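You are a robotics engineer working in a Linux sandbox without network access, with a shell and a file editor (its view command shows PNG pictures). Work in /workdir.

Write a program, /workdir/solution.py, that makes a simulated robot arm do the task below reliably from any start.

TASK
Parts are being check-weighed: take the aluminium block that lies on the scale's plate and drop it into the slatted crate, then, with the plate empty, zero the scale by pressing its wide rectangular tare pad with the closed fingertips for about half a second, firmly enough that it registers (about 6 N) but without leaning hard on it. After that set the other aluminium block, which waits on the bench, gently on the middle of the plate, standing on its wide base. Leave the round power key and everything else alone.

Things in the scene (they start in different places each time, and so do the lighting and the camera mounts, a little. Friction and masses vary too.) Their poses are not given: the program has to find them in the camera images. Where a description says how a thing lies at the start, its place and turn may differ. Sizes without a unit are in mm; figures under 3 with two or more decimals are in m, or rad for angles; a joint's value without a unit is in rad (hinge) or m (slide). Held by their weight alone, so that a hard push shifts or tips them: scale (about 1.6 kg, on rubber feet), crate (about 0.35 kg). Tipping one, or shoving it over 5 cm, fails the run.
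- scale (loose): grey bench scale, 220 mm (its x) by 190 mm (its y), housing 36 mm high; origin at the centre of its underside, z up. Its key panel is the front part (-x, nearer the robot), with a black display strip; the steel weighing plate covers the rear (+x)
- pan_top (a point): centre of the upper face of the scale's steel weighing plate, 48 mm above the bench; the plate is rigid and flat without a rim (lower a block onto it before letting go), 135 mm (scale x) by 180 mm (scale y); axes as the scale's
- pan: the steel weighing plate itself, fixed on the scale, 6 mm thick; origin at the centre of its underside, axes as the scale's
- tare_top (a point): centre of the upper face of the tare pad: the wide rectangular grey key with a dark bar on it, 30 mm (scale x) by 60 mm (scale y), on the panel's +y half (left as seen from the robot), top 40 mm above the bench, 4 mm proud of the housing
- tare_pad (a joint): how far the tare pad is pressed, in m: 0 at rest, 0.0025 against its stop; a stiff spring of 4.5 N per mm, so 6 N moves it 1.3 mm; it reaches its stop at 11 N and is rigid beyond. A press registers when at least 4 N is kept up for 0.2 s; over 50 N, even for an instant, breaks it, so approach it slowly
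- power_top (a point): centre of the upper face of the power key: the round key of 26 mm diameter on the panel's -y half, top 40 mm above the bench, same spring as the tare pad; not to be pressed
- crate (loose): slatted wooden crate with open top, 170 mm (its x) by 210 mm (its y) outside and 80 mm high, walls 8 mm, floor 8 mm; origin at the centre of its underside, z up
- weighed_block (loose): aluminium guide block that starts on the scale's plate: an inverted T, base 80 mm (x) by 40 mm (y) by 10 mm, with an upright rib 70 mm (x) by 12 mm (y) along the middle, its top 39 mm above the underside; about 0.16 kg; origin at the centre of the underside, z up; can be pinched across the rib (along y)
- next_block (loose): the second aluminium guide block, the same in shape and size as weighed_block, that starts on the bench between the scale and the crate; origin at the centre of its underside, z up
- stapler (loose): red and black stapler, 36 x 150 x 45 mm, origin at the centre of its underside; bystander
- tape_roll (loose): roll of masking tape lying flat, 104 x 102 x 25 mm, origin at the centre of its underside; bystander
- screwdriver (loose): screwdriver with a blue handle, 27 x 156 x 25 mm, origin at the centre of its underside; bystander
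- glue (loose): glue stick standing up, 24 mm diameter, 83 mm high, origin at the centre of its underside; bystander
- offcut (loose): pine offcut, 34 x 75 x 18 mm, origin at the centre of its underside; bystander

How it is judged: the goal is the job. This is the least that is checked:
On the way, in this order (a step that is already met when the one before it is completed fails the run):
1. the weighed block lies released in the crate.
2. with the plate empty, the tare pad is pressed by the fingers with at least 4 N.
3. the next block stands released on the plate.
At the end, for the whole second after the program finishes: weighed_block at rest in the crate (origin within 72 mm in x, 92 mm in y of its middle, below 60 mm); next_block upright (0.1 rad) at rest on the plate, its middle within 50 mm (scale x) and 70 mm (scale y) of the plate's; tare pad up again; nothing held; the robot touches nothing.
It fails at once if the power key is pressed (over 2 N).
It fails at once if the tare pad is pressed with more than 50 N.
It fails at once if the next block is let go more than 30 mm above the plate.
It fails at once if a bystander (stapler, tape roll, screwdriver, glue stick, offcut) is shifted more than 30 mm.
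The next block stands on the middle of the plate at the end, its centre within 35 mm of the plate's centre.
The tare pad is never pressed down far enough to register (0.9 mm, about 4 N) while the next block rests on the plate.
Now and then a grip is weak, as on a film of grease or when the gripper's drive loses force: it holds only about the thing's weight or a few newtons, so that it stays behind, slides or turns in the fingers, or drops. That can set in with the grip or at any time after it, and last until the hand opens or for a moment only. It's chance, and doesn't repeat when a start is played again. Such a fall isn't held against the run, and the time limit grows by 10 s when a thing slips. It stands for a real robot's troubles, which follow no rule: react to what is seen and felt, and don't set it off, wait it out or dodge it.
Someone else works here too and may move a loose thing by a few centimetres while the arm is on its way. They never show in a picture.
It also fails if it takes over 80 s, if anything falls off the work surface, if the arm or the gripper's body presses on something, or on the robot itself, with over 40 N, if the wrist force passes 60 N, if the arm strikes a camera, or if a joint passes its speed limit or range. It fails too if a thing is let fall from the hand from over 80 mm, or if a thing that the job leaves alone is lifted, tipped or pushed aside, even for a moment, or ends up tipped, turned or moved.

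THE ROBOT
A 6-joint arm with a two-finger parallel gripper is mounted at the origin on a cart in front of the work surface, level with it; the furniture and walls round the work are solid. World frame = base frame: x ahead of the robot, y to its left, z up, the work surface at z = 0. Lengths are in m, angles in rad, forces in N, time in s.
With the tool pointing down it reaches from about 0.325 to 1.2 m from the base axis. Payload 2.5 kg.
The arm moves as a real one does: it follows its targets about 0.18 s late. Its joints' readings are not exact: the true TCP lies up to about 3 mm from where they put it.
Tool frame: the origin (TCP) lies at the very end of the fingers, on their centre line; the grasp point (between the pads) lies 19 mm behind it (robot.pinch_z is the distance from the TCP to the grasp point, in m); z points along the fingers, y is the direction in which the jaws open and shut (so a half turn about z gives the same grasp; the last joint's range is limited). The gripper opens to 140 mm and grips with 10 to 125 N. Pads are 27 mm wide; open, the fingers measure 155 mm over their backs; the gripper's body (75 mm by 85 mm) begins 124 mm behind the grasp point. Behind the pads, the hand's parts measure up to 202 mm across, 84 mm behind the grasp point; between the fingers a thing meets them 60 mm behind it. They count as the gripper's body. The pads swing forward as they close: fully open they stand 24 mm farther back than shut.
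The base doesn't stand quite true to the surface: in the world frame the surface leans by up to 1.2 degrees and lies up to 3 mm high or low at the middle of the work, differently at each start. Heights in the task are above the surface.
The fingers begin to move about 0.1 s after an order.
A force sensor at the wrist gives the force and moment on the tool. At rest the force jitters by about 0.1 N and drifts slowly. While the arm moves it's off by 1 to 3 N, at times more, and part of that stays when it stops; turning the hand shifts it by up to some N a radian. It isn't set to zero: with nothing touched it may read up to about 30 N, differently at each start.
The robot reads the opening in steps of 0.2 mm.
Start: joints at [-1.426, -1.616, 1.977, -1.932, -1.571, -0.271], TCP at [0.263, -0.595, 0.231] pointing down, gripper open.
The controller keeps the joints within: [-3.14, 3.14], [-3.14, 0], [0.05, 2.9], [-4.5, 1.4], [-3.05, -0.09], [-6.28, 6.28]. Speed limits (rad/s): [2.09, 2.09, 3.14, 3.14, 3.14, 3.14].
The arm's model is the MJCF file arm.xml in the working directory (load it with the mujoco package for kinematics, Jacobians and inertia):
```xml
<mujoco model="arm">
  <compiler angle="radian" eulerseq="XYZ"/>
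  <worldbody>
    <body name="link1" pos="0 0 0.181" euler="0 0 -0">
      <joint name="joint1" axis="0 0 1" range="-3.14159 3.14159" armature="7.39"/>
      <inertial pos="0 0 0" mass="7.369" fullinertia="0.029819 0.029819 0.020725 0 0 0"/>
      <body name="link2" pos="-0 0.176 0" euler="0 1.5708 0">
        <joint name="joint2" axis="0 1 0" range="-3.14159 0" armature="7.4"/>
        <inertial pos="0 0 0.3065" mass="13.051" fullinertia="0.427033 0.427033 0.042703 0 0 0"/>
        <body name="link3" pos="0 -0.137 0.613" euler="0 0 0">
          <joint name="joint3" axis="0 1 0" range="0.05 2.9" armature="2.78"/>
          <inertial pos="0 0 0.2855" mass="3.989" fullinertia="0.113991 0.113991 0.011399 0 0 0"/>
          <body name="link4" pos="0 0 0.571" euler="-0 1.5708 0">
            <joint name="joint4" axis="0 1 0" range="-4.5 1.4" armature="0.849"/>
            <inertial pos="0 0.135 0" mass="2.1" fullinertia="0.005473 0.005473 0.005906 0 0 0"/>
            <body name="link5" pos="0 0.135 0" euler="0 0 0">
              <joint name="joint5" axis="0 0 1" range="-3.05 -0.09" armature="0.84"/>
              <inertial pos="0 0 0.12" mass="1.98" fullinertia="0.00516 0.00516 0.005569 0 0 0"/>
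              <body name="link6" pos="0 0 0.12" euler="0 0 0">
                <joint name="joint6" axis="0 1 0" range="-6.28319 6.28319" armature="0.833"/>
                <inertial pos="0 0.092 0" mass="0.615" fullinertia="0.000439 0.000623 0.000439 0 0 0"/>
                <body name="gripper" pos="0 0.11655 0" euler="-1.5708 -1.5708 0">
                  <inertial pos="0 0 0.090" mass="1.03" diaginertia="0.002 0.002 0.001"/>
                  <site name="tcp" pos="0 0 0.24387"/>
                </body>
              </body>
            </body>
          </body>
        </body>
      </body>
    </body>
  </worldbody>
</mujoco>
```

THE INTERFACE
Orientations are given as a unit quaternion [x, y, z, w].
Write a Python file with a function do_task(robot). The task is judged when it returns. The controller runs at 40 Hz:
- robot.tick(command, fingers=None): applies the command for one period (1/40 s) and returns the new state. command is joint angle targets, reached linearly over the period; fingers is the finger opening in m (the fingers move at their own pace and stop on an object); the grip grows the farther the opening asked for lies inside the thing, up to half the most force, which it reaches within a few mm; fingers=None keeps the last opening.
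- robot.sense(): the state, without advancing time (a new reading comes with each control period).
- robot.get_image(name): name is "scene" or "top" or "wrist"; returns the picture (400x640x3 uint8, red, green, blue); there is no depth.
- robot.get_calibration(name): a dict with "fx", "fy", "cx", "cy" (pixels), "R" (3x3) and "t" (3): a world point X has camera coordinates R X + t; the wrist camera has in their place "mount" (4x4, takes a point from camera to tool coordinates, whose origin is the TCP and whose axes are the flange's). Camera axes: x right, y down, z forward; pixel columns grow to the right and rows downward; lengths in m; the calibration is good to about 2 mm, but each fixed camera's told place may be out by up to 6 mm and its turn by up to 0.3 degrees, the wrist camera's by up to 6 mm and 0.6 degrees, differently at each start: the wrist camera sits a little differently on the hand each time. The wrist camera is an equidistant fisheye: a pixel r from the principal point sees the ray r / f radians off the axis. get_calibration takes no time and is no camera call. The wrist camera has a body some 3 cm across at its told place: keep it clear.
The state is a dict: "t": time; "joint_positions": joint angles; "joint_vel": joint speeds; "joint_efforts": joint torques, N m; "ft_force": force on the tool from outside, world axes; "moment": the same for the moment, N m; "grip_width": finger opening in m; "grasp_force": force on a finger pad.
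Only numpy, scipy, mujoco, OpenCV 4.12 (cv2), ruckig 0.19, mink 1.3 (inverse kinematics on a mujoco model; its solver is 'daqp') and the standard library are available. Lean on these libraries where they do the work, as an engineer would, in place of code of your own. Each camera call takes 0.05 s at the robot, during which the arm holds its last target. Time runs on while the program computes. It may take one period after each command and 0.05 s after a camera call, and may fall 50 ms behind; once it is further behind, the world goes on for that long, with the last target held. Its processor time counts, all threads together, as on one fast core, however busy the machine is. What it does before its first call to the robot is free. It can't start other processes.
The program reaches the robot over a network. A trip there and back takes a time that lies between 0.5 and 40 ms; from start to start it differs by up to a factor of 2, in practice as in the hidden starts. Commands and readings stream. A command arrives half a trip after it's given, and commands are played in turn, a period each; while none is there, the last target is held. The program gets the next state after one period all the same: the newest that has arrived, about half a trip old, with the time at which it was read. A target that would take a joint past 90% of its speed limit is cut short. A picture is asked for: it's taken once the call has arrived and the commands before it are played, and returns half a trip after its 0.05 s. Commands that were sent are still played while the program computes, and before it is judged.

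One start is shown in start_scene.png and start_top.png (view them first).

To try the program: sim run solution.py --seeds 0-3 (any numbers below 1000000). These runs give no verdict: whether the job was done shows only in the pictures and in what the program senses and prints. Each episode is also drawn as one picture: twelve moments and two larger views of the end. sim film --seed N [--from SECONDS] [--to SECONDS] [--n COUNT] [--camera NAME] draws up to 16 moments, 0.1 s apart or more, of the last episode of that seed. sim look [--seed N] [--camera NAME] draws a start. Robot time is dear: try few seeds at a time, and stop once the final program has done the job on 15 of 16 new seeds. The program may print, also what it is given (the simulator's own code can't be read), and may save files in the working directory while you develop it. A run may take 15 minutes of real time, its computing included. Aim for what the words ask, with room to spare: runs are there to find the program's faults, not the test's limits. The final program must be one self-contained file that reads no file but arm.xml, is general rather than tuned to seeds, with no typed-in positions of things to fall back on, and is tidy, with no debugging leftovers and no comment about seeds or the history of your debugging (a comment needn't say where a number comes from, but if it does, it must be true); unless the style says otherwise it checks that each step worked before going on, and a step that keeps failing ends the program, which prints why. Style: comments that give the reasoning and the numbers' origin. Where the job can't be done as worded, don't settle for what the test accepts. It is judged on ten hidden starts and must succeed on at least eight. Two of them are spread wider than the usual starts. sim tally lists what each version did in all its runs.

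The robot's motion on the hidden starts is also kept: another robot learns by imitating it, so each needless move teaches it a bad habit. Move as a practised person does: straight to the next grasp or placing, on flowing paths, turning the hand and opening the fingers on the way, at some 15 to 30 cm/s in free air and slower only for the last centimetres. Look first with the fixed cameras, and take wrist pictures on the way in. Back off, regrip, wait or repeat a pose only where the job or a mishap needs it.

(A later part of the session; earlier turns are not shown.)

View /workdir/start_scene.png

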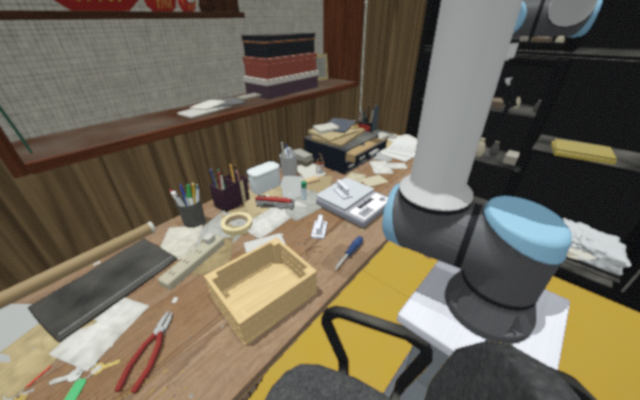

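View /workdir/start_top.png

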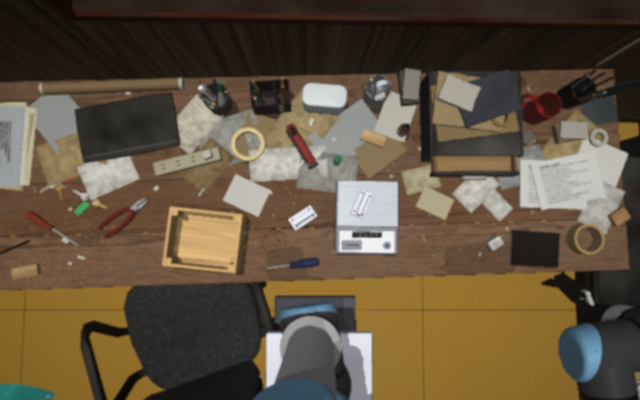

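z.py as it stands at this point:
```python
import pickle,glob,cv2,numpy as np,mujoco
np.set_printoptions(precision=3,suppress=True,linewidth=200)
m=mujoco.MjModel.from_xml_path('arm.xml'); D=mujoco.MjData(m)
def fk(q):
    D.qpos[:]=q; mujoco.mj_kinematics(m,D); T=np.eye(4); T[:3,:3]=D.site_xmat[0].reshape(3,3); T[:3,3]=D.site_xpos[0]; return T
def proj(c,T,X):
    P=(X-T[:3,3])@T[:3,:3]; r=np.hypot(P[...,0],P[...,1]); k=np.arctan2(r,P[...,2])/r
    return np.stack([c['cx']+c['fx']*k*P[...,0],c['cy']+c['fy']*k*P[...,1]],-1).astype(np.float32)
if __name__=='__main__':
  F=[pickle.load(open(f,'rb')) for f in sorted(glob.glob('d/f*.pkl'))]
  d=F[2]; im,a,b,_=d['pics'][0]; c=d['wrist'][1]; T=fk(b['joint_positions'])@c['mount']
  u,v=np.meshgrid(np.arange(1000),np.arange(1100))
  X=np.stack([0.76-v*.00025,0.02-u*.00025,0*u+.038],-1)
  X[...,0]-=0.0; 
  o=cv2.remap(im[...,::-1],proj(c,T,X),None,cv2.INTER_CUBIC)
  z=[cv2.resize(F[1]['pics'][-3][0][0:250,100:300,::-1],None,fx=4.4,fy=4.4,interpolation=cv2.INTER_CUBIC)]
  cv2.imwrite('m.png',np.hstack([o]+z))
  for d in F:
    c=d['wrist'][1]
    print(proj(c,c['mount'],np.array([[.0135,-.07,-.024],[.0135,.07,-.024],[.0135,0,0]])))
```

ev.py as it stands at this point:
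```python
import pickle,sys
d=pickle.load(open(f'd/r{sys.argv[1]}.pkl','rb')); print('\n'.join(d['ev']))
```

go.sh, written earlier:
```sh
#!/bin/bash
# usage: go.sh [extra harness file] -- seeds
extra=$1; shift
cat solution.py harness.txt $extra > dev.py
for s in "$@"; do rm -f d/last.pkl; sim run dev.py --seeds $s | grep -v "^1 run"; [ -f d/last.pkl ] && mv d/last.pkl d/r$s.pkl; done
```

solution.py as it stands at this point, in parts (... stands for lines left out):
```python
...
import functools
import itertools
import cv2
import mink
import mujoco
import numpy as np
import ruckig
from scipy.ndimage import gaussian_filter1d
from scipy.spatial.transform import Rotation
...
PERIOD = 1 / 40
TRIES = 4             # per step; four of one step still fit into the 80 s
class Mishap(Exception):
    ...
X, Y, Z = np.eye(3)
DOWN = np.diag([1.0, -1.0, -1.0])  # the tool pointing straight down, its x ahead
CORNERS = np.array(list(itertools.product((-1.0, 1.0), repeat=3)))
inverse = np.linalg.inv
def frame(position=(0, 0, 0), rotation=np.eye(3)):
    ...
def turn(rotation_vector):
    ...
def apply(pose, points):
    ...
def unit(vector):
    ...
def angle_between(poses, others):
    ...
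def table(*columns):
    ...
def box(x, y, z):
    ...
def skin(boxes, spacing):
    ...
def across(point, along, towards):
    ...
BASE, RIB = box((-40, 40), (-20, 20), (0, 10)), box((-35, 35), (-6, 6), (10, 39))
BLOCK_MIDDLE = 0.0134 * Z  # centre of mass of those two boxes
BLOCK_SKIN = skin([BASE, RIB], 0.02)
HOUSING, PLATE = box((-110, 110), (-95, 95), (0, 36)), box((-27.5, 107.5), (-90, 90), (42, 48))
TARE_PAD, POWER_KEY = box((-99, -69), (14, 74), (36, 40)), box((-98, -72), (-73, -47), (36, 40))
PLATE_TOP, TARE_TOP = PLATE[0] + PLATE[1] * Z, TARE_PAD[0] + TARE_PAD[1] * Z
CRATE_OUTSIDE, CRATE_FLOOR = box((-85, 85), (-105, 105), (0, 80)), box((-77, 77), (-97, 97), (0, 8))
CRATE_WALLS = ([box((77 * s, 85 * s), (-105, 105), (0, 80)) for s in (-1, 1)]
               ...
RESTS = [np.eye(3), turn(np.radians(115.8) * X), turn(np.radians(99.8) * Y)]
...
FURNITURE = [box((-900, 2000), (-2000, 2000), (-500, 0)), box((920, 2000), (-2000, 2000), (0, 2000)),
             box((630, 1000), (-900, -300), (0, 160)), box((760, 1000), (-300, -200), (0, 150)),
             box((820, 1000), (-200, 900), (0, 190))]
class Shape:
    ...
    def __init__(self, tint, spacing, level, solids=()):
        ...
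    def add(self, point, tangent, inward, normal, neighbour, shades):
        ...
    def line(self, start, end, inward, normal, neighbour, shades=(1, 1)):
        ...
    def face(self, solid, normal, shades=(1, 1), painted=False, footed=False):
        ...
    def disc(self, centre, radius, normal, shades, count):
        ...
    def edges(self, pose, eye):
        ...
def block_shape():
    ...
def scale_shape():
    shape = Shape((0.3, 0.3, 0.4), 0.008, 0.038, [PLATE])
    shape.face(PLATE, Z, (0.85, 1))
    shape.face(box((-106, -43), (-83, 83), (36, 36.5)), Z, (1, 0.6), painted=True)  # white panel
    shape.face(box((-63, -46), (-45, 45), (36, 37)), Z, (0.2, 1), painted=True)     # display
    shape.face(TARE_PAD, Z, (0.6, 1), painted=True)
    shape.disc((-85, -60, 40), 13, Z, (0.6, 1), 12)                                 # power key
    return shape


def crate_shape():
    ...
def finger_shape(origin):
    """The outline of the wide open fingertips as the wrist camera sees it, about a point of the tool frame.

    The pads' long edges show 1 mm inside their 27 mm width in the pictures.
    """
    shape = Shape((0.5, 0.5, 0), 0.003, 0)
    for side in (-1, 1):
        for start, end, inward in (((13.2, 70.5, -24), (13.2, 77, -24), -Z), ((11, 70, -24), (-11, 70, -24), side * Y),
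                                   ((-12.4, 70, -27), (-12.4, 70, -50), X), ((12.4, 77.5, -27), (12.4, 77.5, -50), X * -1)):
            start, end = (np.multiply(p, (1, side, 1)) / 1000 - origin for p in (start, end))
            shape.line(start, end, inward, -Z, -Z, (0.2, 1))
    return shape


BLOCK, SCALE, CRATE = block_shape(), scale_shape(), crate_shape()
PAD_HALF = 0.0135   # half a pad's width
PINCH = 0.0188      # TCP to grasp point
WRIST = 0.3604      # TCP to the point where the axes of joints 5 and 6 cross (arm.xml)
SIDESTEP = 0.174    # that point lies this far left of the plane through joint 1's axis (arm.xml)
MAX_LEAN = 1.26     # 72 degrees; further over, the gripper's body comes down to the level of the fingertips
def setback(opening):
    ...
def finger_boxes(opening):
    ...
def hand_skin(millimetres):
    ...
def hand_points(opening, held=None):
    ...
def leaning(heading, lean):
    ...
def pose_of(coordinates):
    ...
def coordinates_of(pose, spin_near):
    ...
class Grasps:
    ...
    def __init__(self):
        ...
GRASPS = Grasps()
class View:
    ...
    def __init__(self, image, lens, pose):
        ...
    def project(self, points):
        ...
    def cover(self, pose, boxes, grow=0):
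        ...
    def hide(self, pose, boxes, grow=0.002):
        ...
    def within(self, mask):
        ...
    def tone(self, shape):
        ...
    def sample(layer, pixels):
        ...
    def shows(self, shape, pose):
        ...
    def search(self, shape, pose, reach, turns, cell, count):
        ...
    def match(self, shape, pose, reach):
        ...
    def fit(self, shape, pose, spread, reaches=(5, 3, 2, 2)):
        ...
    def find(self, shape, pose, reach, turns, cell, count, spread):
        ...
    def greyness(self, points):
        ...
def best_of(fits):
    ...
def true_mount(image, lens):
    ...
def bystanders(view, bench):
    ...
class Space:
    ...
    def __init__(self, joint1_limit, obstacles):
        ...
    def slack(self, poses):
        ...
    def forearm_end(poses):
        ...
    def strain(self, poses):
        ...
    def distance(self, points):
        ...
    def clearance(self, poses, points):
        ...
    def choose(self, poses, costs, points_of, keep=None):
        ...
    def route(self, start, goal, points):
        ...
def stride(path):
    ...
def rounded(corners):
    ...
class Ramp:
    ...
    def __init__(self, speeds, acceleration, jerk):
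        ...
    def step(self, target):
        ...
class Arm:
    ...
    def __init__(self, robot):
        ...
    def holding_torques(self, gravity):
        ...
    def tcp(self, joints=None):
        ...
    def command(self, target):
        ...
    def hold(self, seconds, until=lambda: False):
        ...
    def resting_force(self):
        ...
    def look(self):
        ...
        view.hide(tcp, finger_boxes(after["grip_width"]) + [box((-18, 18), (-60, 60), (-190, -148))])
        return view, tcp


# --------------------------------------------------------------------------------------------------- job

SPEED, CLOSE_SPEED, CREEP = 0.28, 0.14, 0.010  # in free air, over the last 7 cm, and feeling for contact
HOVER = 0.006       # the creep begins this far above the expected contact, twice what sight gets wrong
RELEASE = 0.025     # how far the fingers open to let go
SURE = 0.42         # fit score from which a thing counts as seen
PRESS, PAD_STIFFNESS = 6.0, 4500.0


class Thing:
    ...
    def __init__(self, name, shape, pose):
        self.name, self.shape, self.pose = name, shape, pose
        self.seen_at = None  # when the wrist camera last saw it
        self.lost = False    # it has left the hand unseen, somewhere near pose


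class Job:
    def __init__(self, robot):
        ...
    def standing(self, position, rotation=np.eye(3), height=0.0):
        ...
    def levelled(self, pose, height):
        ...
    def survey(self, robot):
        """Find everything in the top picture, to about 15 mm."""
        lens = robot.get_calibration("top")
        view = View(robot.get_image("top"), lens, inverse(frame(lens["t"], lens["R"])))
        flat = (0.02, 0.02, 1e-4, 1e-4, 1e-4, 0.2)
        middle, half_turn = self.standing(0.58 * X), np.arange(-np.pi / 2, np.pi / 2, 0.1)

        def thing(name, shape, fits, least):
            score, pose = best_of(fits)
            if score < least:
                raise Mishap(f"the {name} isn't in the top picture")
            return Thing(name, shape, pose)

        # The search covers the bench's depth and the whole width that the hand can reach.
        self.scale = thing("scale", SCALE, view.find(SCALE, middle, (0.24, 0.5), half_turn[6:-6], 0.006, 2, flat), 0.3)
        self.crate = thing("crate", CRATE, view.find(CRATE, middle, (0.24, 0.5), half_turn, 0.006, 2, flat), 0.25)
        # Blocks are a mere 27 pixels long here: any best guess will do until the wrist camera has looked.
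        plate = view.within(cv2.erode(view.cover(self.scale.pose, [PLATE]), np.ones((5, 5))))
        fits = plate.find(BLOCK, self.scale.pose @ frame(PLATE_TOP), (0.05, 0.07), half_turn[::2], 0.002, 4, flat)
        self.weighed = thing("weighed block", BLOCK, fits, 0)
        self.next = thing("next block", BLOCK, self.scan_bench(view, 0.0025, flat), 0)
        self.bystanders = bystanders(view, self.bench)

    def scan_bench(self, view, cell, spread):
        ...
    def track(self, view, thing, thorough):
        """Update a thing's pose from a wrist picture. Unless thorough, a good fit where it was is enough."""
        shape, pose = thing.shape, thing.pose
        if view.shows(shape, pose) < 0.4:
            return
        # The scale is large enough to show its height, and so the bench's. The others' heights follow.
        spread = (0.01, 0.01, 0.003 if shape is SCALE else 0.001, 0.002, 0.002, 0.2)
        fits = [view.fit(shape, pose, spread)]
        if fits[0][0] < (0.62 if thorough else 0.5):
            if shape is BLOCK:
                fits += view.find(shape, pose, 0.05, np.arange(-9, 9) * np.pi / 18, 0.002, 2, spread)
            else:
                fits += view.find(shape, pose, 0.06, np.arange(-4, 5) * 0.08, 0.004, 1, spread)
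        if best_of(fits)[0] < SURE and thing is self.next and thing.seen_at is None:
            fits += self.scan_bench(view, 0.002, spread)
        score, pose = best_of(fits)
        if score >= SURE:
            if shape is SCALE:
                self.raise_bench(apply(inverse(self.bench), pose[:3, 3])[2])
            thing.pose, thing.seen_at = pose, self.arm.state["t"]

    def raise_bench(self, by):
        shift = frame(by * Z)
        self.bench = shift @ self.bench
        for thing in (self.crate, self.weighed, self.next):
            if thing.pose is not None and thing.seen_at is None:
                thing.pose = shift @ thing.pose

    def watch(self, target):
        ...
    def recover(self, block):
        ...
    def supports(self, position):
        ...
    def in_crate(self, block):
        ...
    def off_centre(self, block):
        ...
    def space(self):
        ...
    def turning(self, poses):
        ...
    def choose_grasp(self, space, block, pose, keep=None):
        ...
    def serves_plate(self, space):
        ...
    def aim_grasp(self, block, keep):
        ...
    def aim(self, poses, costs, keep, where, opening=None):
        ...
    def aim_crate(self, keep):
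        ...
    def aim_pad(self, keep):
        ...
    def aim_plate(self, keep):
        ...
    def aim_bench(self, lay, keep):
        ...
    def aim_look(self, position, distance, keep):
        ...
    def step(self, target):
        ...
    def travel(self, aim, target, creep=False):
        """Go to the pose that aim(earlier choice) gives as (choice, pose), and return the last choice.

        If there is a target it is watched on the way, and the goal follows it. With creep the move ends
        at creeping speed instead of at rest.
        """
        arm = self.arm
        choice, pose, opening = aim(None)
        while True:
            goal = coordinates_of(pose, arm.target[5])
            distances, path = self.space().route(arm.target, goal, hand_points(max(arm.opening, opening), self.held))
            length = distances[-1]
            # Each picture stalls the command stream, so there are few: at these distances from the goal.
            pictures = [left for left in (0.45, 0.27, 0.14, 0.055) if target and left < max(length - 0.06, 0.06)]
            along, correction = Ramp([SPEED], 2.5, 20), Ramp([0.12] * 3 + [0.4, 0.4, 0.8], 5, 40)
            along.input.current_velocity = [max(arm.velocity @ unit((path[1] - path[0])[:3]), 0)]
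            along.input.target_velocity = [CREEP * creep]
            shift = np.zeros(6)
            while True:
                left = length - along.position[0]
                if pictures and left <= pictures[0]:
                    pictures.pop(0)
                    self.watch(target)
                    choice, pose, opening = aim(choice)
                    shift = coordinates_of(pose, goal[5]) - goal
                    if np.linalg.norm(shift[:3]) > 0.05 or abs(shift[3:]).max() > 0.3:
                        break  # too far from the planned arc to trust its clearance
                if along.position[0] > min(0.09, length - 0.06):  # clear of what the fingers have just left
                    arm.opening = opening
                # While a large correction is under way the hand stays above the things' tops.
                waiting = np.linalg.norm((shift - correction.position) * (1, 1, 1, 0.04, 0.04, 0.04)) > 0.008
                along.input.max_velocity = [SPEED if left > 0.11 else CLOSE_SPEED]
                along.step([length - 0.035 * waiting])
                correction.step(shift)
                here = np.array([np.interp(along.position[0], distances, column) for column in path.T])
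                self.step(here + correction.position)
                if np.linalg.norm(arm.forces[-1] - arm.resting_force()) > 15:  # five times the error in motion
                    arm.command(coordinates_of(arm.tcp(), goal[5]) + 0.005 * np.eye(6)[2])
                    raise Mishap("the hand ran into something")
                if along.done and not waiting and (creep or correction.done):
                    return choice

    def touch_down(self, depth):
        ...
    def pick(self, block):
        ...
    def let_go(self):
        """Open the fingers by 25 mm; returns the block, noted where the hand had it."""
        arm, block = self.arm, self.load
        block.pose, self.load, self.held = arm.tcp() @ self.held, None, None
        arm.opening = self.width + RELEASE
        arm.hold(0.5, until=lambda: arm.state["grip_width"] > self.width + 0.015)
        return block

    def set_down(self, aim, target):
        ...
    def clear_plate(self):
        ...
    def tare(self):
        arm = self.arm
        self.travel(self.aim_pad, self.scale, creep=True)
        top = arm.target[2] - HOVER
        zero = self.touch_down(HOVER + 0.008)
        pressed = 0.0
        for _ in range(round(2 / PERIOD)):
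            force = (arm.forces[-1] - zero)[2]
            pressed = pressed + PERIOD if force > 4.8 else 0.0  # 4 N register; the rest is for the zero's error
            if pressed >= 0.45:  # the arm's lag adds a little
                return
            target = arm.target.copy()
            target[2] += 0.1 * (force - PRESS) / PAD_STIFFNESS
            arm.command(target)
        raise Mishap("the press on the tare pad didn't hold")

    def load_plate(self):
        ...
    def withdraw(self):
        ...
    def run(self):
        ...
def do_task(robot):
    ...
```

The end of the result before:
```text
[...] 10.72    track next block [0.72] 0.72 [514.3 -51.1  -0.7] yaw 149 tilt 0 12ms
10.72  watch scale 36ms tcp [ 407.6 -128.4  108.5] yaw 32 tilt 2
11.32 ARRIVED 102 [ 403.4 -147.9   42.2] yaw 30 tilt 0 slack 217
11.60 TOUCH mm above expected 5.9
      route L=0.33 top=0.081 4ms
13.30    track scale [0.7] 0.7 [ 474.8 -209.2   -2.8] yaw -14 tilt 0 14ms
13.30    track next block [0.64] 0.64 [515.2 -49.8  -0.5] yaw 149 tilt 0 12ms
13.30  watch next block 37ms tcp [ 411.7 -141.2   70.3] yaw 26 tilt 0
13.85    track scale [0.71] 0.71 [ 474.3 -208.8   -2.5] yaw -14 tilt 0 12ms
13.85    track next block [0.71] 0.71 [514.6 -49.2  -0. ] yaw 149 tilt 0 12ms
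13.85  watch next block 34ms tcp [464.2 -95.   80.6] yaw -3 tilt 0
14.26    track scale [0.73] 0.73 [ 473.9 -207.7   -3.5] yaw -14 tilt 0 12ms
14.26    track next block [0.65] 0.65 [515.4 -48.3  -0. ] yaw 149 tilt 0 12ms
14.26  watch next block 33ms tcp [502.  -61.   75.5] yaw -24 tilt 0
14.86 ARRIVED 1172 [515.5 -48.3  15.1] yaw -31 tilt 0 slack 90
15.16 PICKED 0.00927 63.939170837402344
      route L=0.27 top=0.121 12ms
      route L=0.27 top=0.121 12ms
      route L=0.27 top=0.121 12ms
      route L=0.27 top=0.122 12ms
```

```bash
cd /workdir; cat > tk.py <<'E'
import pickle,sys,numpy as np
from z import fk
np.set_printoptions(precision=1,suppress=True,linewidth=200)
d=pickle.load(open(f'd/r{sys.argv[1]}.pkl','rb'))
for a,b in zip(sys.argv[2::2],sys.argv[3::2]):
  z=None
  for q,f,s in d['ticks']:
    if float(a)<=s['t']<=float(b):
        if z is None: z=s['ft_force']
        print(f"{s['t']:.3f} cmd {fk(q)[2,3]*1e3:.2f} z {fk(s['joint_positions'])[2,3]*1e3:.2f} F {s['ft_force']-z} open {f*1e3:.1f} w {s['grip_width']*1e3:.1f} g {s['grasp_force']:.1f}")
  print()
E
python3 tk.py 0 3.8 4.6 11.1 12.9 14.8 15.5
```

```text
3.800 cmd 62.78 z 72.40 F [0. 0. 0.] open 48.0 w 48.0 g 0.0
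3.825 cmd 62.78 z 70.66 F [ 0.3  0.1 -0.2] open 48.0 w 48.0 g 0.0
3.850 cmd 62.78 z 69.22 F [0.  0.1 0.1] open 2.0 w 48.0 g 0.0
3.875 cmd 62.78 z 67.95 F [-0.1  0.4 -0.1] open 2.0 w 48.0 g 0.0
3.900 cmd 62.78 z 66.91 F [-0.1  0.1 -0.4] open 2.0 w 48.0 g 0.0
3.925 cmd 62.78 z 66.07 F [-0.4  0.5 -0.1] open 2.0 w 48.0 g 0.0
3.950 cmd 62.78 z 65.39 F [-0.4  0.5  0. ] open 2.0 w 48.0 g 0.0
3.975 cmd 62.78 z 64.85 F [-0.4  0.3  0.1] open 2.0 w 43.9 g 0.0
4.000 cmd 62.78 z 64.41 F [-0.6  0.6  0.2] open 2.0 w 38.1 g 0.0
4.025 cmd 62.78 z 64.07 F [-0.4  0.7  0.3] open 2.0 w 31.9 g 0.0
4.050 cmd 62.78 z 63.80 F [-0.3  0.6  0.3] open 2.0 w 25.8 g 0.0
4.075 cmd 62.78 z 63.58 F [-0.3  0.6  0.5] open 2.0 w 19.4 g 0.0
4.100 cmd 62.78 z 63.41 F [-0.6  0.6  0.6] open 2.0 w 13.2 g 0.3
4.125 cmd 62.78 z 63.50 F [-1.3  1.4  9.3] open 2.0 w 9.3 g 63.6
4.150 cmd 62.79 z 63.61 F [-1.9  1.8  9.5] open 2.0 w 9.3 g 63.8
4.175 cmd 62.89 z 63.58 F [-2.3  2.2 11.8] open 2.0 w 9.3 g 63.9
4.200 cmd 63.17 z 63.57 F [-2.3  2.2 12.2] open 2.0 w 9.3 g 63.9
4.225 cmd 63.71 z 63.57 F [-2.2  2.2 12.2] open 2.0 w 9.3 g 63.9
4.250 cmd 64.60 z 63.58 F [-2.1  2.2 11.7] open 2.0 w 9.3 g 63.9
4.275 cmd 65.91 z 63.60 F [-1.5  1.6  9.7] open 2.0 w 9.3 g 63.8
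4.300 cmd 67.66 z 63.66 F [0.4 0.1 4.4] open 2.0 w 9.3 g 63.3
4.325 cmd 69.85 z 63.74 F [0.1 0.2 0.2] open 2.0 w 9.3 g 62.8
4.350 cmd 72.48 z 63.91 F [-0.3  0.3 -2. ] open 2.0 w 9.3 g 62.6
4.375 cmd 75.54 z 64.27 F [-0.5  0.7 -2.1] open 2.0 w 9.3 g 62.6
4.400 cmd 79.04 z 64.93 F [-0.6  0.6 -2.2] open 2.0 w 9.3 g 62.6
4.425 cmd 82.98 z 65.91 F [-0.5  0.5 -2.3] open 2.0 w 9.3 g 62.6
4.450 cmd 87.35 z 67.22 F [ 0.1  0.5 -2.5] open 2.0 w 9.3 g 62.6
4.475 cmd 92.16 z 68.88 F [ 0.1  0.7 -2.4] open 2.0 w 9.3 g 62.6
4.500 cmd 97.41 z 70.89 F [-0.1  0.2 -2.3] open 2.0 w 9.3 g 62.6
4.525 cmd 103.10 z 73.29 F [ 0.   0.6 -2.1] open 2.0 w 9.3 g 62.6
4.550 cmd 109.21 z 76.05 F [ 0.2  0.9 -2.6] open 2.0 w 9.3 g 62.6
4.575 cmd 115.67 z 79.22 F [-0.1  0.5 -2.7] open 2.0 w 9.3 g 62.6
4.600 cmd 122.39 z 82.78 F [ 0.1  0.6 -2.2] open 2.0 w 9.3 g 62.6

11.100 cmd 51.29 z 74.39 F [0. 0. 0.] open 0.0 w 0.0 g 0.0
11.125 cmd 48.88 z 71.59 F [-0.4  0.4  0.4] open 0.0 w 0.0 g 0.0
11.150 cmd 46.87 z 68.74 F [-0.4  0.8 -0.1] open 0.0 w 0.0 g 0.0
11.175 cmd 45.29 z 65.88 F [-0.6  0.9 -0.1] open 0.0 w 0.0 g 0.0
11.200 cmd 44.14 z 63.08 F [-0.5  1.3 -0.5] open 0.0 w 0.0 g 0.0
11.225 cmd 43.34 z 60.36 F [ 0.   1.  -0.2] open 0.0 w 0.0 g 0.0
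11.250 cmd 42.81 z 57.80 F [-0.1  1.  -0.1] open 0.0 w 0.0 g 0.0
11.275 cmd 42.45 z 55.50 F [-0.5  0.7 -0.1] open 0.0 w 0.0 g 0.0
11.300 cmd 42.19 z 53.33 F [-0.4  0.5 -0.2] open 0.0 w 0.0 g 0.0
11.325 cmd 42.18 z 51.40 F [-0.6  0.5 -0.7] open 0.0 w 0.0 g 0.0
11.350 cmd 41.93 z 49.73 F [-0.4  0.9 -0.4] open 0.0 w 0.0 g 0.0
11.375 cmd 41.68 z 48.30 F [-0.1  0.6 -0.3] open 0.0 w 0.0 g 0.0
11.400 cmd 41.43 z 47.11 F [ 0.1  0.8 -0.4] open 0.0 w 0.0 g 0.0
11.425 cmd 41.18 z 46.10 F [ 0.2  0.5 -0.8] open 0.0 w 0.0 g 0.0
11.450 cmd 40.93 z 45.24 F [ 0.1  0.7 -0.6] open 0.0 w 0.0 g 0.0
11.475 cmd 40.68 z 44.51 F [ 0.2  0.9 -0.8] open 0.0 w 0.0 g 0.0
11.500 cmd 40.43 z 43.88 F [ 0.1  0.8 -0.6] open 0.0 w 0.0 g 0.0
11.525 cmd 40.18 z 43.33 F [ 0.   0.9 -0.2] open 0.0 w 0.0 g 0.0
11.550 cmd 39.93 z 42.84 F [0.1 1.  0. ] open 0.0 w 0.0 g 0.0
11.575 cmd 39.68 z 42.42 F [0.1 1.2 0.8] open 0.0 w 0.0 g 0.4
11.600 cmd 39.43 z 42.05 F [-0.7  1.7  2.6] open 0.0 w 0.0 g 1.1
11.625 cmd 41.99 z 41.71 F [-1.4  2.1  4.2] open 0.0 w 0.0 g 1.9
11.650 cmd 41.96 z 41.39 F [-1.6  2.6  5.5] open 0.0 w 0.0 g 2.6
11.675 cmd 41.96 z 41.18 F [-1.7  2.5  5.9] open 0.0 w 0.0 g 3.0
11.700 cmd 41.97 z 41.13 F [-1.9  2.8  6.2] open 0.0 w 0.0 g 3.1
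11.725 cmd 41.99 z 41.17 F [-2.   2.9  6.3] open 0.0 w 0.0 g 3.0
11.750 cmd 42.01 z 41.27 F [-2.   2.7  5.9] open 0.0 w 0.0 g 2.8
11.775 cmd 42.02 z 41.37 F [-1.9  2.7  5.4] open 0.0 w 0.0 g 2.6
11.800 cmd 42.02 z 41.48 F [-1.7  2.7  5.1] open 0.0 w 0.0 g 2.3
11.825 cmd 42.01 z 41.57 F [-1.7  2.6  4.7] open 0.0 w 0.0 g 2.1
11.850 cmd 41.99 z 41.66 F [-1.6  2.3  4.3] open 0.0 w 0.0 g 2.0
11.875 cmd 41.97 z 41.73 F [-1.4  2.3  3.8] open 0.0 w 0.0 g 1.8
11.900 cmd 41.93 z 41.79 F [-1.1  2.2  3.6] open 0.0 w 0.0 g 1.7
11.925 cmd 41.89 z 41.84 F [-1.1  2.2  3.5] open 0.0 w 0.0 g 1.6
11.950 cmd 41.85 z 41.87 F [-0.9  2.1  3.1] open 0.0 w 0.0 g 1.5
11.975 cmd 41.80 z 41.90 F [-0.9  2.   3.1] open 0.0 w 0.0 g 1.5
12.000 cmd 41.74 z 41.91 F [-0.9  2.1  3.1] open 0.0 w 0.0 g 1.4
12.025 cmd 41.69 z 41.92 F [-0.9  2.   3. ] open 0.0 w 0.0 g 1.4
12.050 cmd 41.64 z 41.91 F [-1.   2.1  3. ] open 0.0 w 0.0 g 1.5
12.075 cmd 41.58 z 41.90 F [-0.9  2.2  3.1] open 0.0 w 0.0 g 1.5
12.100 cmd 41.53 z 41.88 F [-1.   2.1  3.1] open 0.0 w 0.0 g 1.5
12.125 cmd 41.48 z 41.86 F [-0.9  2.1  3.3] open 0.0 w 0.0 g 1.6
12.150 cmd 41.44 z 41.83 F [-0.9  2.1  3.4] open 0.0 w 0.0 g 1.6
12.175 cmd 41.39 z 41.79 F [-1.1  2.2  3.5] open 0.0 w 0.0 g 1.7
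12.200 cmd 41.35 z 41.75 F [-1.1  2.3  3.8] open 0.0 w 0.0 g 1.8
12.225 cmd 41.31 z 41.72 F [-1.2  2.4  3.9] open 0.0 w 0.0 g 1.9
12.250 cmd 41.28 z 41.68 F [-1.2  2.5  4.1] open 0.0 w 0.0 g 1.9
12.275 cmd 41.25 z 41.64 F [-1.4  2.5  4.1] open 0.0 w 0.0 g 2.0
12.300 cmd 41.22 z 41.60 F [-1.5  2.6  4.3] open 0.0 w 0.0 g 2.1
12.325 cmd 41.19 z 41.56 F [-1.5  2.7  4.5] open 0.0 w 0.0 g 2.2
12.350 cmd 41.17 z 41.53 F [-1.5  2.7  4.6] open 0.0 w 0.0 g 2.3
12.375 cmd 41.16 z 41.49 F [-1.7  2.8  4.8] open 0.0 w 0.0 g 2.3
12.400 cmd 41.14 z 41.46 F [-1.9  2.8  5. ] open 0.0 w 0.0 g 2.4
12.425 cmd 41.13 z 41.43 F [-1.8  2.9  5. ] open 0.0 w 0.0 g 2.5
12.450 cmd 41.12 z 41.40 F [-1.9  2.9  5.3] open 0.0 w 0.0 g 2.5
12.475 cmd 41.12 z 41.37 F [-1.9  2.9  5.5] open 0.0 w 0.0 g 2.6
12.500 cmd 41.12 z 41.35 F [-1.8  2.9  5.5] open 0.0 w 0.0 g 2.6
12.525 cmd 41.13 z 41.33 F [-1.9  3.   5.5] open 0.0 w 0.0 g 2.7
12.550 cmd 41.13 z 41.31 F [-1.9  3.   5.7] open 0.0 w 0.0 g 2.7
12.575 cmd 41.13 z 41.29 F [-1.9  3.1  5.8] open 0.0 w 0.0 g 2.7
12.600 cmd 41.14 z 41.28 F [-1.9  3.1  5.8] open 0.0 w 0.0 g 2.8
12.625 cmd 41.15 z 41.27 F [-2.   3.   5.8] open 0.0 w 0.0 g 2.8
12.650 cmd 41.16 z 41.26 F [-2.   3.1  5.8] open 0.0 w 0.0 g 2.8
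12.675 cmd 41.17 z 41.26 F [-2.   3.1  5.8] open 0.0 w 0.0 g 2.8
12.700 cmd 41.18 z 41.26 F [-2.   3.1  5.8] open 0.0 w 0.0 g 2.8
12.725 cmd 41.19 z 41.26 F [-2.1  3.2  5.9] open 0.0 w 0.0 g 2.8
12.750 cmd 41.21 z 41.26 F [-2.1  3.   5.8] open 0.0 w 0.0 g 2.8
12.775 cmd 41.32 z 41.26 F [-2.1  3.1  5.8] open 0.0 w 0.0 g 2.8
12.800 cmd 41.60 z 41.26 F [-2.   3.1  5.8] open 0.0 w 0.0 g 2.8
12.825 cmd 42.15 z 41.28 F [-1.9  3.1  5.7] open 0.0 w 0.0 g 2.8
12.850 cmd 43.04 z 41.30 F [-1.9  3.   5.6] open 0.0 w 0.0 g 2.7
12.875 cmd 44.35 z 41.36 F [-1.8  2.8  5.3] open 0.0 w 0.0 g 2.6
12.900 cmd 46.10 z 41.47 F [-1.6  2.6  4.6] open 0.0 w 0.0 g 2.3

14.808 cmd 15.17 z 28.11 F [0. 0. 0.] open 48.0 w 48.0 g 0.0
14.833 cmd 15.09 z 25.96 F [-0.6 -0.4 -0.9] open 48.0 w 48.0 g 0.0
14.858 cmd 15.08 z 24.05 F [-0.6 -0.6 -1.1] open 48.0 w 48.0 g 0.0
14.883 cmd 15.08 z 22.40 F [-0.3 -0.9 -1.1] open 2.0 w 48.0 g 0.0
14.908 cmd 15.08 z 21.00 F [-0.5 -0.8 -1.1] open 2.0 w 48.0 g 0.0
14.933 cmd 15.08 z 19.90 F [-0.2 -0.4 -0.8] open 2.0 w 48.0 g 0.0
14.958 cmd 15.08 z 18.93 F [-0.4 -0.3 -0.4] open 2.0 w 48.0 g 0.0
14.983 cmd 15.08 z 18.14 F [-0.5 -0.2 -0.8] open 2.0 w 48.0 g 0.0
15.008 cmd 15.08 z 17.51 F [-0.5 -0.4 -0.6] open 2.0 w 43.9 g 0.0
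15.033 cmd 15.08 z 17.00 F [-0.3 -0.4 -0.5] open 2.0 w 38.1 g 0.0
15.058 cmd 15.08 z 16.59 F [-0.5 -0.2 -0.2] open 2.0 w 31.9 g 0.0
15.083 cmd 15.08 z 16.28 F [-0.5 -0.2 -0.2] open 2.0 w 25.8 g 0.0
15.108 cmd 15.08 z 16.02 F [-0.5 -0.2 -0.1] open 2.0 w 19.4 g 0.0
15.133 cmd 15.08 z 15.83 F [-5.4 -8.1  1.9] open 2.0 w 13.2 g 1.2
15.158 cmd 15.08 z 15.92 F [ 1.8 -0.3 12.8] open 2.0 w 9.3 g 63.9
15.183 cmd 15.09 z 16.06 F [-4.1  0.4 13.6] open 2.0 w 9.3 g 64.4
15.208 cmd 15.19 z 16.02 F [-4.8  0.6 17.9] open 2.0 w 9.3 g 64.7
15.233 cmd 21.02 z 16.01 F [-4.4  0.7 17.8] open 2.0 w 9.3 g 64.7
15.258 cmd 26.86 z 16.02 F [-4.2  0.7 17.1] open 2.0 w 9.3 g 64.7
15.283 cmd 21.02 z 16.17 F [1.5 0.1 3.2] open 2.0 w 9.3 g 63.4
15.308 cmd 21.04 z 16.59 F [-1.  -0.5 -3.4] open 2.0 w 9.3 g 62.8
15.333 cmd 21.14 z 17.22 F [-0.9 -0.1 -1.8] open 2.0 w 9.3 g 62.8
15.358 cmd 21.42 z 17.91 F [-0.4 -0.6 -1.8] open 2.0 w 9.3 g 62.8
15.383 cmd 22.91 z 18.52 F [-0.4 -0.8 -1.6] open 2.0 w 9.3 g 62.8
15.408 cmd 24.42 z 19.03 F [-0.3 -0.7 -1.6] open 2.0 w 9.3 g 62.8
15.433 cmd 24.03 z 19.52 F [-0.2 -0.6 -2.2] open 2.0 w 9.3 g 62.8
```

```bash
cd /workdir; cat > ba2.py <<'E'
import pickle,sys,numpy as np,cv2
from solution import *
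from z import fk
np.set_printoptions(precision=2,suppress=True,linewidth=200)
def load(seed):
    d=pickle.load(open(f'd/r{seed}.pkl','rb')); obs=[]; poses={}
    for k,things,held in d['views']:
        n,im,a,b,_=d['pics'][k]; q=b['joint_positions']-.05*(b['joint_positions']-a['joint_positions'])/(b['t']-a['t']); T=fk(q)
        v=View(im,dict(d['cal_wrist']),T@d['mount']); v.hide(T,finger_boxes(b['grip_width'])+[box((-18,18),(-60,60),(-190,-148))])
        if held is not None: v.hide(T@held,[BASE,RIB])
        for name,p in things:
            if p is None: continue
            sh={'scale':SCALE,'crate':CRATE}.get(name,BLOCK)
            if v.shows(sh,p)<.5: continue
            sc,pp=v.fit(sh,p,(.01,.01,.01,.01,.01,.1),(8,5,3,2,2))
            if sc>.55 and (name not in poses or np.linalg.norm(poses[name][:3,3]-pp[:3,3])<.02): obs.append((v,T,name,sh,q)); poses.setdefault(name,pp)
    return d,obs,poses
def ba(d,obs,poses,fs=1e-6,ss=1e-6,js=1e-6):
    mount=d['mount'].copy(); poses=dict(poses); names=list(poses); n=15+7*len(names); tot=np.zeros(n)
    pr=np.r_[[.006]*3,[.008]*3,fs,fs*300,fs*300,[js]*5,1e-9,np.tile([1,1,1,.02,.02,1,ss],len(names))]; c=d['cal_wrist']
    for reach in (6,5,4,3,2,2,2,2):
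        H=np.diag(1/pr**2); g=-H@tot; res=[]
        for v,T,name,sh,q in obs:
            T=fk(q+tot[9:15]); v.pose=T@mount; v.eye=v.pose[:3,3]; i=15+7*names.index(name); P=poses[name]
            v.lens.update(fx=c['fx']*(1+tot[6]),fy=c['fy']*(1+tot[6]),cx=c['cx']+tot[7],cy=c['cy']+tot[8])
            J,miss,st,w=v.match(sh,P,reach); pt,tg,li,_=sh.edges(P,v.eye); px=v.project(pt); nm=across(px,v.project(pt+1e-4*tg),v.project(pt+1e-4*li))
            A=np.zeros((len(J),n)); A[:,i:i+6]=J; A[:,i+6]=(J[:,:3]*(pt-P[:3,3])).sum(1); miss=miss-A[:,i+6]*tot[i+6]
            Jr=J[:,3:]+np.cross(P[:3,3]-v.eye,J[:,:3])
            A[:,:3]=-J[:,:3]@T[:3,:3]; A[:,3:6]=-Jr@T[:3,:3]; A[:,6]=((px-(c['cx'],c['cy']))*nm).sum(1); A[:,7:9]=nm
            for j in range(5):
                T2=fk(q+tot[9:15]+1e-5*np.eye(6)[j])@mount; A[:,9+j]=-(J[:,:3]@(T2[:3,3]-v.eye)+Jr@cv2.Rodrigues(T2[:3,:3]@v.pose[:3,:3].T)[0].ravel())/1e-5 if 0 else -(J[:,:3]@(T2[:3,3]-v.eye)+Jr@Rotation.from_matrix(T2[:3,:3]@v.pose[:3,:3].T).as_rotvec())/1e-5
            tr=st**2/(1+(miss/(.35*reach))**2)**2; H+=(A.T*tr)@A; g+=(A.T*tr)@miss; res+=list(abs(miss[st>.6]))
        x=np.linalg.solve(H,g); tot+=x
        mount=frame(mount[:3,3]+x[:3],turn(x[3:6])@mount[:3,:3])
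        for j,nm in enumerate(names): y=x[15+7*j:21+7*j]; poses[nm]=frame(poses[nm][:3,3]+y[:3],turn(y[3:])@poses[nm][:3,:3])
    print(' res %.3f'%np.median(res),'tip vs fingers',(d['mount']@inverse(mount))[:3,3]*1e3,'f%% %.2f'%(tot[6]*100),tot[7:9],'joints mrad',tot[9:14]*1e3,{k[:3]:(round(p[2,3].item()*1e3,1),round(tot[21+7*j].item()*100,2)) for j,(k,p) in enumerate(poses.items())},'up',np.degrees(poses['scale'][:2,2]),np.degrees(d['up'][:2]))
if __name__=='__main__':
  for s in sys.argv[1:]:
    d,obs,poses=load(s); print(s,len(obs),[e for e in d['ev'] if 'TOUCH' in e])
    ba(d,obs,poses); ba(d,obs,poses,ss=.02); ba(d,obs,poses,fs=.02); ba(d,obs,poses,fs=.02,ss=.02,js=.002)
E
python3 ba2.py 0 3
```

```text
0 28 ['11.60 TOUCH mm above expected 5.9']
 res 0.363 tip vs fingers [-1.26  0.04 -2.1 ] f% -0.00 [-0.  0.] joints mrad [ 0. -0. -0. -0.  0.] {'sca': (-4.2, -0.0), 'wei': (46.0, -0.0), 'nex': (-1.0, -0.0), 'cra': (4.2, 0.0)} up [-0.05 -0.15] [-0.1 -0.5]
 res 0.329 tip vs fingers [ -0.97  -0.05 -11.72] f% -0.00 [-0.  0.] joints mrad [ 0.  0.  0. -0.  0.] {'sca': (-11.9, -0.76), 'wei': (36.9, -1.32), 'nex': (-9.3, -0.52), 'cra': (-16.0, 2.57)} up [-0.21 -0.72] [-0.1 -0.5]
 res 0.338 tip vs fingers [ 2.99  0.07 -0.98] f% -0.20 [-0.22  5.27] joints mrad [ 0. -0. -0. -0.  0.] {'sca': (-3.9, -0.0), 'wei': (46.1, -0.0), 'nex': (-0.7, -0.0), 'cra': (4.2, 0.0)} up [-0.09 -0.11] [-0.1 -0.5]
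 res 0.294 tip vs fingers [ 2.81  0.53 -7.8 ] f% 0.18 [-0.76  5.05] joints mrad [0.   0.74 3.03 0.22 3.09] {'sca': (-11.4, -1.04), 'wei': (37.2, -1.53), 'nex': (-8.7, -0.75), 'cra': (-15.0, 2.55)} up [-0.19 -0.72] [-0.1 -0.5]
3 22 []
 res 0.254 tip vs fingers [ 0.69  0.53 -2.18] f% -0.00 [-0.  0.] joints mrad [0. 0. 0. 0. 0.] {'sca': (-8.4, -0.0), 'cra': (-7.0, 0.0), 'wei': (41.8, 0.0), 'nex': (-9.4, 0.0)} up [-0.87 -0.65] [-1.28 -0.18]
 res 0.238 tip vs fingers [ 0.81  0.4  -1.72] f% -0.00 [-0.  0.] joints mrad [ 0.  0.  0.  0. -0.] {'sca': (-7.4, -0.22), 'cra': (-7.2, 0.19), 'wei': (41.8, 0.67), 'nex': (-9.1, 0.52)} up [-0.9  -0.73] [-1.28 -0.18]
 res 0.251 tip vs fingers [ 0.51  1.36 -2.89] f% -0.17 [-1.06 -0.21] joints mrad [ 0.  0.  0.  0. -0.] {'sca': (-8.2, -0.0), 'cra': (-6.9, 0.0), 'wei': (41.7, 0.0), 'nex': (-9.4, 0.0)} up [-0.86 -0.65] [-1.28 -0.18]
 res 0.224 tip vs fingers [ 0.33  0.48 -0.28] f% 0.00 [-0.28  0.29] joints mrad [ 0.    0.81  0.89  1.41 -0.57] {'sca': (-5.2, -0.64), 'cra': (-6.6, 0.06), 'wei': (43.8, 0.1), 'nex': (-7.4, 0.29)} up [-0.74 -0.73] [-1.28 -0.18]
```

```bash
cd /workdir; python3 - <<'E'
s=open('solution.py').read()
def rep(a,b):
    global s
    assert a in s,a
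    s=s.replace(a,b)
rep('''    shape.face(PLATE, Z, (0.85, 1))
    shape.face(box((-106, -43), (-83, 83), (36, 36.5))''','''    shape.face((PLATE[0], PLATE[1] - (0.0005, 0.0005, 0)), Z, (0.85, 1))
    shape.face(box((-105.5, -42.5), (-82.2, 82.2), (36, 36.5))''')
rep("box((-63, -46), (-45, 45), (36, 37))","box((-62.5, -45.5), (-44.5, 44.5), (36, 37))")
rep("start, end = (np.multiply(p, (1, side, 1)) / 1000 - origin for p in (start, end))","start, end = (np.multiply(p, (1, side, 1)) / 1000 - origin - 0.003 * Z for p in (start, end))")
rep('''            target = arm.target.copy()
            target[2] += 0.1 * (force - PRESS) / PAD_STIFFNESS
            arm.command(target)
''','''            target = arm.target.copy()
            target[2] = arm.tcp()[2, 3] + (force - PRESS) / PAD_STIFFNESS
            arm.command(target)
''')
rep("        top = arm.target[2] - HOVER\n","")
rep("if np.linalg.norm(arm.forces[-1] - arm.resting_force()) > 15:","if along.position[0] > 0.08 and np.linalg.norm(arm.forces[-1] - arm.resting_force()) > 15:")
rep("        shape, pose = thing.shape, thing.pose\n","        shape, pose = thing.shape, thing.pose\n        if thing.height is not None:\n            pose = self.levelled(pose, thing.height)\n")
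rep("0.003 if shape is SCALE else 0.001","0.001 if shape is BLOCK else 0.003")
a=s.index("    def raise_bench"); b=s.index("    def watch")
s=s[:a]+s[b:]
rep("self.raise_bench(apply(inverse(self.bench), pose[:3, 3])[2])","self.bench = self.bench @ frame(apply(inverse(self.bench), pose[:3, 3]) * Z)")
rep("        self.seen_at = None  #","        self.height = 0.0    # of what it stands on, or None if it may lie anyhow\n        self.seen_at = None  #")
rep("        self.next = thing(","        self.weighed.height = PLATE_TOP[2]\n        self.next = thing(")
rep("block.pose, self.load, self.held = arm.tcp() @ self.held, None, None","block.pose, block.height, self.load, self.held = arm.tcp() @ self.held, None, None, None")
rep("HOVER = 0.006 ","HOVER = 0.007 ")
open('solution.py','w').write(s)
E
./go.sh x1.txt 0 5; python3 ev.py 0 | grep -E "TOUCH|tipshift"; python3 ev.py 5
```

```text
seed 0: stopped at 25.37 s: the arm or the gripper's body pressed on something with over 40 N (arm upper on office_chair_c0) (25.37 s, 0.14 s of it while the program computed)
  peaks (forces smoothed over 0.04 s; joint_speed as a share of its limit): {'wrist_N': 34.21, 'joint_speed': 0.47}
  printed:
    after touch [0.1, 0.3, 0.3, 9.9, 12.4, 15.3, 14.7, 12.8, 10.5, 7.8, 5.6, 4.7, 4.2, 3.9, 3.6, 3.4, 3.2, 2.9, 2.8, 2.8]
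    6 0.00927 62.9 2.4
    4 0.00927 62.8 2.5
    3 0.009476 55.7 2.3
    2 0.0103 37.4 1.5
    1.5 0.010712 28.1 1.2
    1 0.011124 18.7 0.8
    0.5 0.011536 9.3 0.5
    1 0.011536 12.1 0.5
    -0.09 0.5 | -0.29 0.7 | -0.49 0.7 | -0.67 1.4 | -0.84 2.5 | -1.02 4.1 | -1.19 6.1 | -1.36 8.3 | -1.53 10.4 | -1.69 12.7 | -1.86 14.9 | -2.03 17.4 | -2.19 20.2 | -2.36 22.8 | -2.52 25.4 | -2.67 28.1 | -2.83 29.7 | -2.97 31.8 | -3.11 33.5 | -3.23 34.3 | -3.33 34.8 | -3.4 35.1 | done: the next block stands 2 mm from the plate's middle
    -0.011 -0.008 -0.006 -0.003 -0.0 0.002 0.005 0.008 0.01 0.013 0.015 0.018 0.021 0.023 
seed 0 drawn, picture: /workdir/pics/film_14_0.png
seed 5: stopped at 29.16 s: the arm or the gripper's body pressed on something with over 40 N (arm upper on office_chair_c0) (29.16 s, 0.15 s of it while the program computed)
  peaks (forces smoothed over 0.04 s; joint_speed as a share of its limit): {'wrist_N': 27.5, 'joint_speed': 0.27}
  printed:
    after touch [0.3, 0.3, 0.8, 3.3, 5.9, 11.1, 11.0, 9.8, 8.0, 6.1, 4.8, 4.2, 3.7, 3.4, 3.2, 2.9, 2.8, 2.6, 2.5, 2.5]
    6 0.00927 62.1 2.0
    4 0.00927 62.1 2.1
    3 0.009476 57.7 2.0
    2 0.0103 38.7 1.8
    1.5 0.010712 29.1 1.7
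    1 0.011124 19.4 1.4
    0.5 0.011536 9.7 1.3
    1 0.011536 12.5 1.5
    -0.17 1.6 | -0.37 1.5 | -0.56 1.7 | -0.74 1.9 | -0.91 2.4 | -1.05 3.0 | -1.2 3.9 | -1.33 4.8 | -1.46 7.5 | -1.63 9.8 | -1.79 11.7 | -1.95 14.5 | -2.11 16.8 | -2.27 18.4 | -2.42 21.5 | -2.57 23.7 | -2.72 26.0 | -2.85 26.1 | -2.95 27.6 | -3.01 27.0 | -3.03 27.1 | -3.06 27.2 | -3.07 27.4 | -3.09 27.7 | -3.11 27.7 | -3.12 27.8 | -3.13 27.9 | -3.15 28.2 | -3.16 28.4 | -3.17 28.4 | done: the next block stands 3 mm from the plate's middle
    -0.01 -0.008 -0.005 -0.002 0.001 0.003 0.006 0.008 0.011 0.013 0.016 0.018 0.021 0.024 0.026 0.029 0.031 
seed 5 drawn, picture: /workdir/pics/film_15_5.png
0.00 up [-0.099 -0.5  ] limit -0.251 tipshift [-3.196  0.377  1.26 ] 0.88
12.08 TOUCH mm above expected 1.3
17.83 TOUCH mm above expected -0.6
0.00 up [-0.114 -0.836] limit -0.253 tipshift [4.612 0.514 5.853] 0.89
0.00 top scale [464.  316.4   0.1] yaw -6 tilt 1
0.00 top crate [ 490.5 -238.3    0.1] yaw -13 tilt 1
0.00 top weighed block [497.3 301.7  48.1] yaw 14 tilt 1
0.00 top next block [521.6 -44.   -1.4] yaw 8 tilt 1
      route L=1.18 top=0.231 20ms
3.25    track crate [0.62] 0.62 [ 487.4 -239.8   -2.5] yaw -13 tilt 1 10ms
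3.25    track next block [0.68] 0.68 [524.5 -44.5  -0.6] yaw 10 tilt 1 12ms
3.25  watch weighed block 32ms tcp [413.5 -39.8 171.6] yaw 38 tilt 31
3.96    track scale [0.75] 0.75 [464.4 315.3   4.2] yaw -6 tilt 1 11ms
3.96    track weighed block [0.63] 0.63 [497.8 299.6  52. ] yaw 15 tilt 1 8ms
3.96  watch weighed block 37ms tcp [451.   98.8 156.8] yaw 60 tilt 41
4.52    track scale [0.76] 0.76 [465.5 315.4   4.1] yaw -6 tilt 1 15ms
4.52    track weighed block [0.62, 0.62, 0.34] 0.62 [499.1 299.8  51.8] yaw 15 tilt 1 56ms
4.52  watch weighed block 81ms tcp [479.6 201.8 149.2] yaw 81 tilt 49
4.95    track scale [0.78] 0.78 [465.4 315.1   3.4] yaw -6 tilt 1 12ms
4.95    track weighed block [0.64] 0.64 [499.  299.1  51.1] yaw 14 tilt 1 8ms
4.95  watch weighed block 36ms tcp [497.8 274.5 132.2] yaw 100 tilt 54
5.55 ARRIVED 1687 [494.3 317.2  74.8] yaw 104 tilt 56 slack 5
5.85 PICKED 0.067156 64.51616157777607
      route L=0.70 top=0.145 28ms
7.11    track scale [0.77] 0.77 [465.3 311.2   3.1] yaw -6 tilt 1 11ms
7.11  watch crate 17ms tcp [500.4 132.3 144.6] yaw 103 tilt 49
7.82  watch crate 8ms tcp [495.9 -41.  144.8] yaw 102 tilt 43
8.38    track next block [0.69] 0.69 [524.5 -50.2  -1.8] yaw 10 tilt 1 12ms
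8.38  watch crate 26ms tcp [ 492.4 -173.2  144.9] yaw 101 tilt 39
8.78    track crate [0.28, 0.52] 0.52 [ 493.2 -244.4   -4.1] yaw -13 tilt 1 28ms
8.78    track next block [0.71] 0.71 [524.1 -48.8  -1.9] yaw 9 tilt 1 12ms
8.78  watch crate 49ms tcp [ 488.4 -234.4  113.3] yaw 100 tilt 36
9.41 ARRIVED 732 [ 489.5 -223.4   38.4] yaw 100 tilt 36 slack 460
      route L=0.73 top=0.126 36ms
11.07  watch scale 6ms tcp [461.  -66.6 121.3] yaw 97 tilt 42
11.81    track scale [0.75] 0.75 [464.7 314.9   3.5] yaw -6 tilt 1 11ms
11.81  watch scale 20ms tcp [428.6 110.8 123.9] yaw 94 tilt 48
12.34    track scale [0.74] 0.74 [464.7 316.2   3.7] yaw -6 tilt 1 11ms
12.34  watch scale 21ms tcp [405.6 236.6 125.7] yaw 92 tilt 53
12.78  watch scale 11ms tcp [390.5 326.4 116.7] yaw 90 tilt 57
13.38 ARRIVED 345 [385.8 375.3  62.7] yaw 90 tilt 58 slack 10
14.15 TOUCH mm above expected 1.3
      route L=0.64 top=0.095 8ms
15.88    track scale [0.78] 0.78 [466.  313.    4.4] yaw -6 tilt 1 10ms
15.88  watch next block 23ms tcp [423.  261.8  93.3] yaw 113 tilt 43
16.62    track scale [0.77] 0.77 [465.9 313.2   4. ] yaw -6 tilt 1 14ms
16.62  watch next block 20ms tcp [476.4 127.9  91.5] yaw 141 tilt 35
17.15    track scale [0.77] 0.77 [465.7 313.2   4.2] yaw -6 tilt 1 11ms
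17.15    track crate [0.71] 0.71 [ 497.  -243.6   -2. ] yaw -13 tilt 1 12ms
17.15  watch next block 32ms tcp [513.6  34.9  90. ] yaw 160 tilt 39
17.58    track crate [0.74] 0.74 [ 495.7 -242.6   -3.6] yaw -13 tilt 1 7ms
17.58    track next block [0.66] 0.66 [526.3 -45.9  -1.1] yaw 10 tilt 1 12ms
17.58  watch next block 25ms tcp [537.4 -31.8  81.6] yaw 176 tilt 47
18.18 ARRIVED 1374 [519.9 -46.2  24.3] yaw -179 tilt 50 slack 25
18.53 PICKED 0.00927 62.53751928187512
      route L=0.60 top=0.143 8ms
19.44    track scale [0.76] 0.76 [468.5 318.2   2.3] yaw -7 tilt 1 8ms
19.44    track crate [0.74] 0.74 [ 492.8 -240.4   -1.8] yaw -14 tilt 1 12ms
19.44  watch scale 29ms tcp [531.2  12.7  78.7] yaw 161 tilt 39
20.18    track scale [0.79] 0.79 [467.6 316.6   4.5] yaw -7 tilt 1 7ms
20.18  watch scale 13ms tcp [520.8 135.2 107.8] yaw 127 tilt 30
20.71    track scale [0.76] 0.76 [465.9 316.3   5.4] yaw -7 tilt 1 12ms
20.71  watch scale 21ms tcp [511.  216.  130.8] yaw 103 tilt 37
21.14    track scale [0.71] 0.71 [464.8 315.6   4.4] yaw -6 tilt 1 8ms
21.14  watch scale 17ms tcp [504.2 276.3 137.9] yaw 85 tilt 48
21.74 ARRIVED 260 [505.5 316.2  84.9] yaw 80 tilt 51 slack 20
22.44 TOUCH mm above expected 1.9
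27.05    track next block [0.59, 0.58, 0.22] 0.59 [506.5 312.7  51.4] yaw -100 tilt 1 32ms
27.05  watch next block 39ms tcp [501.1 288.7 132.5] yaw 80 tilt 51
```

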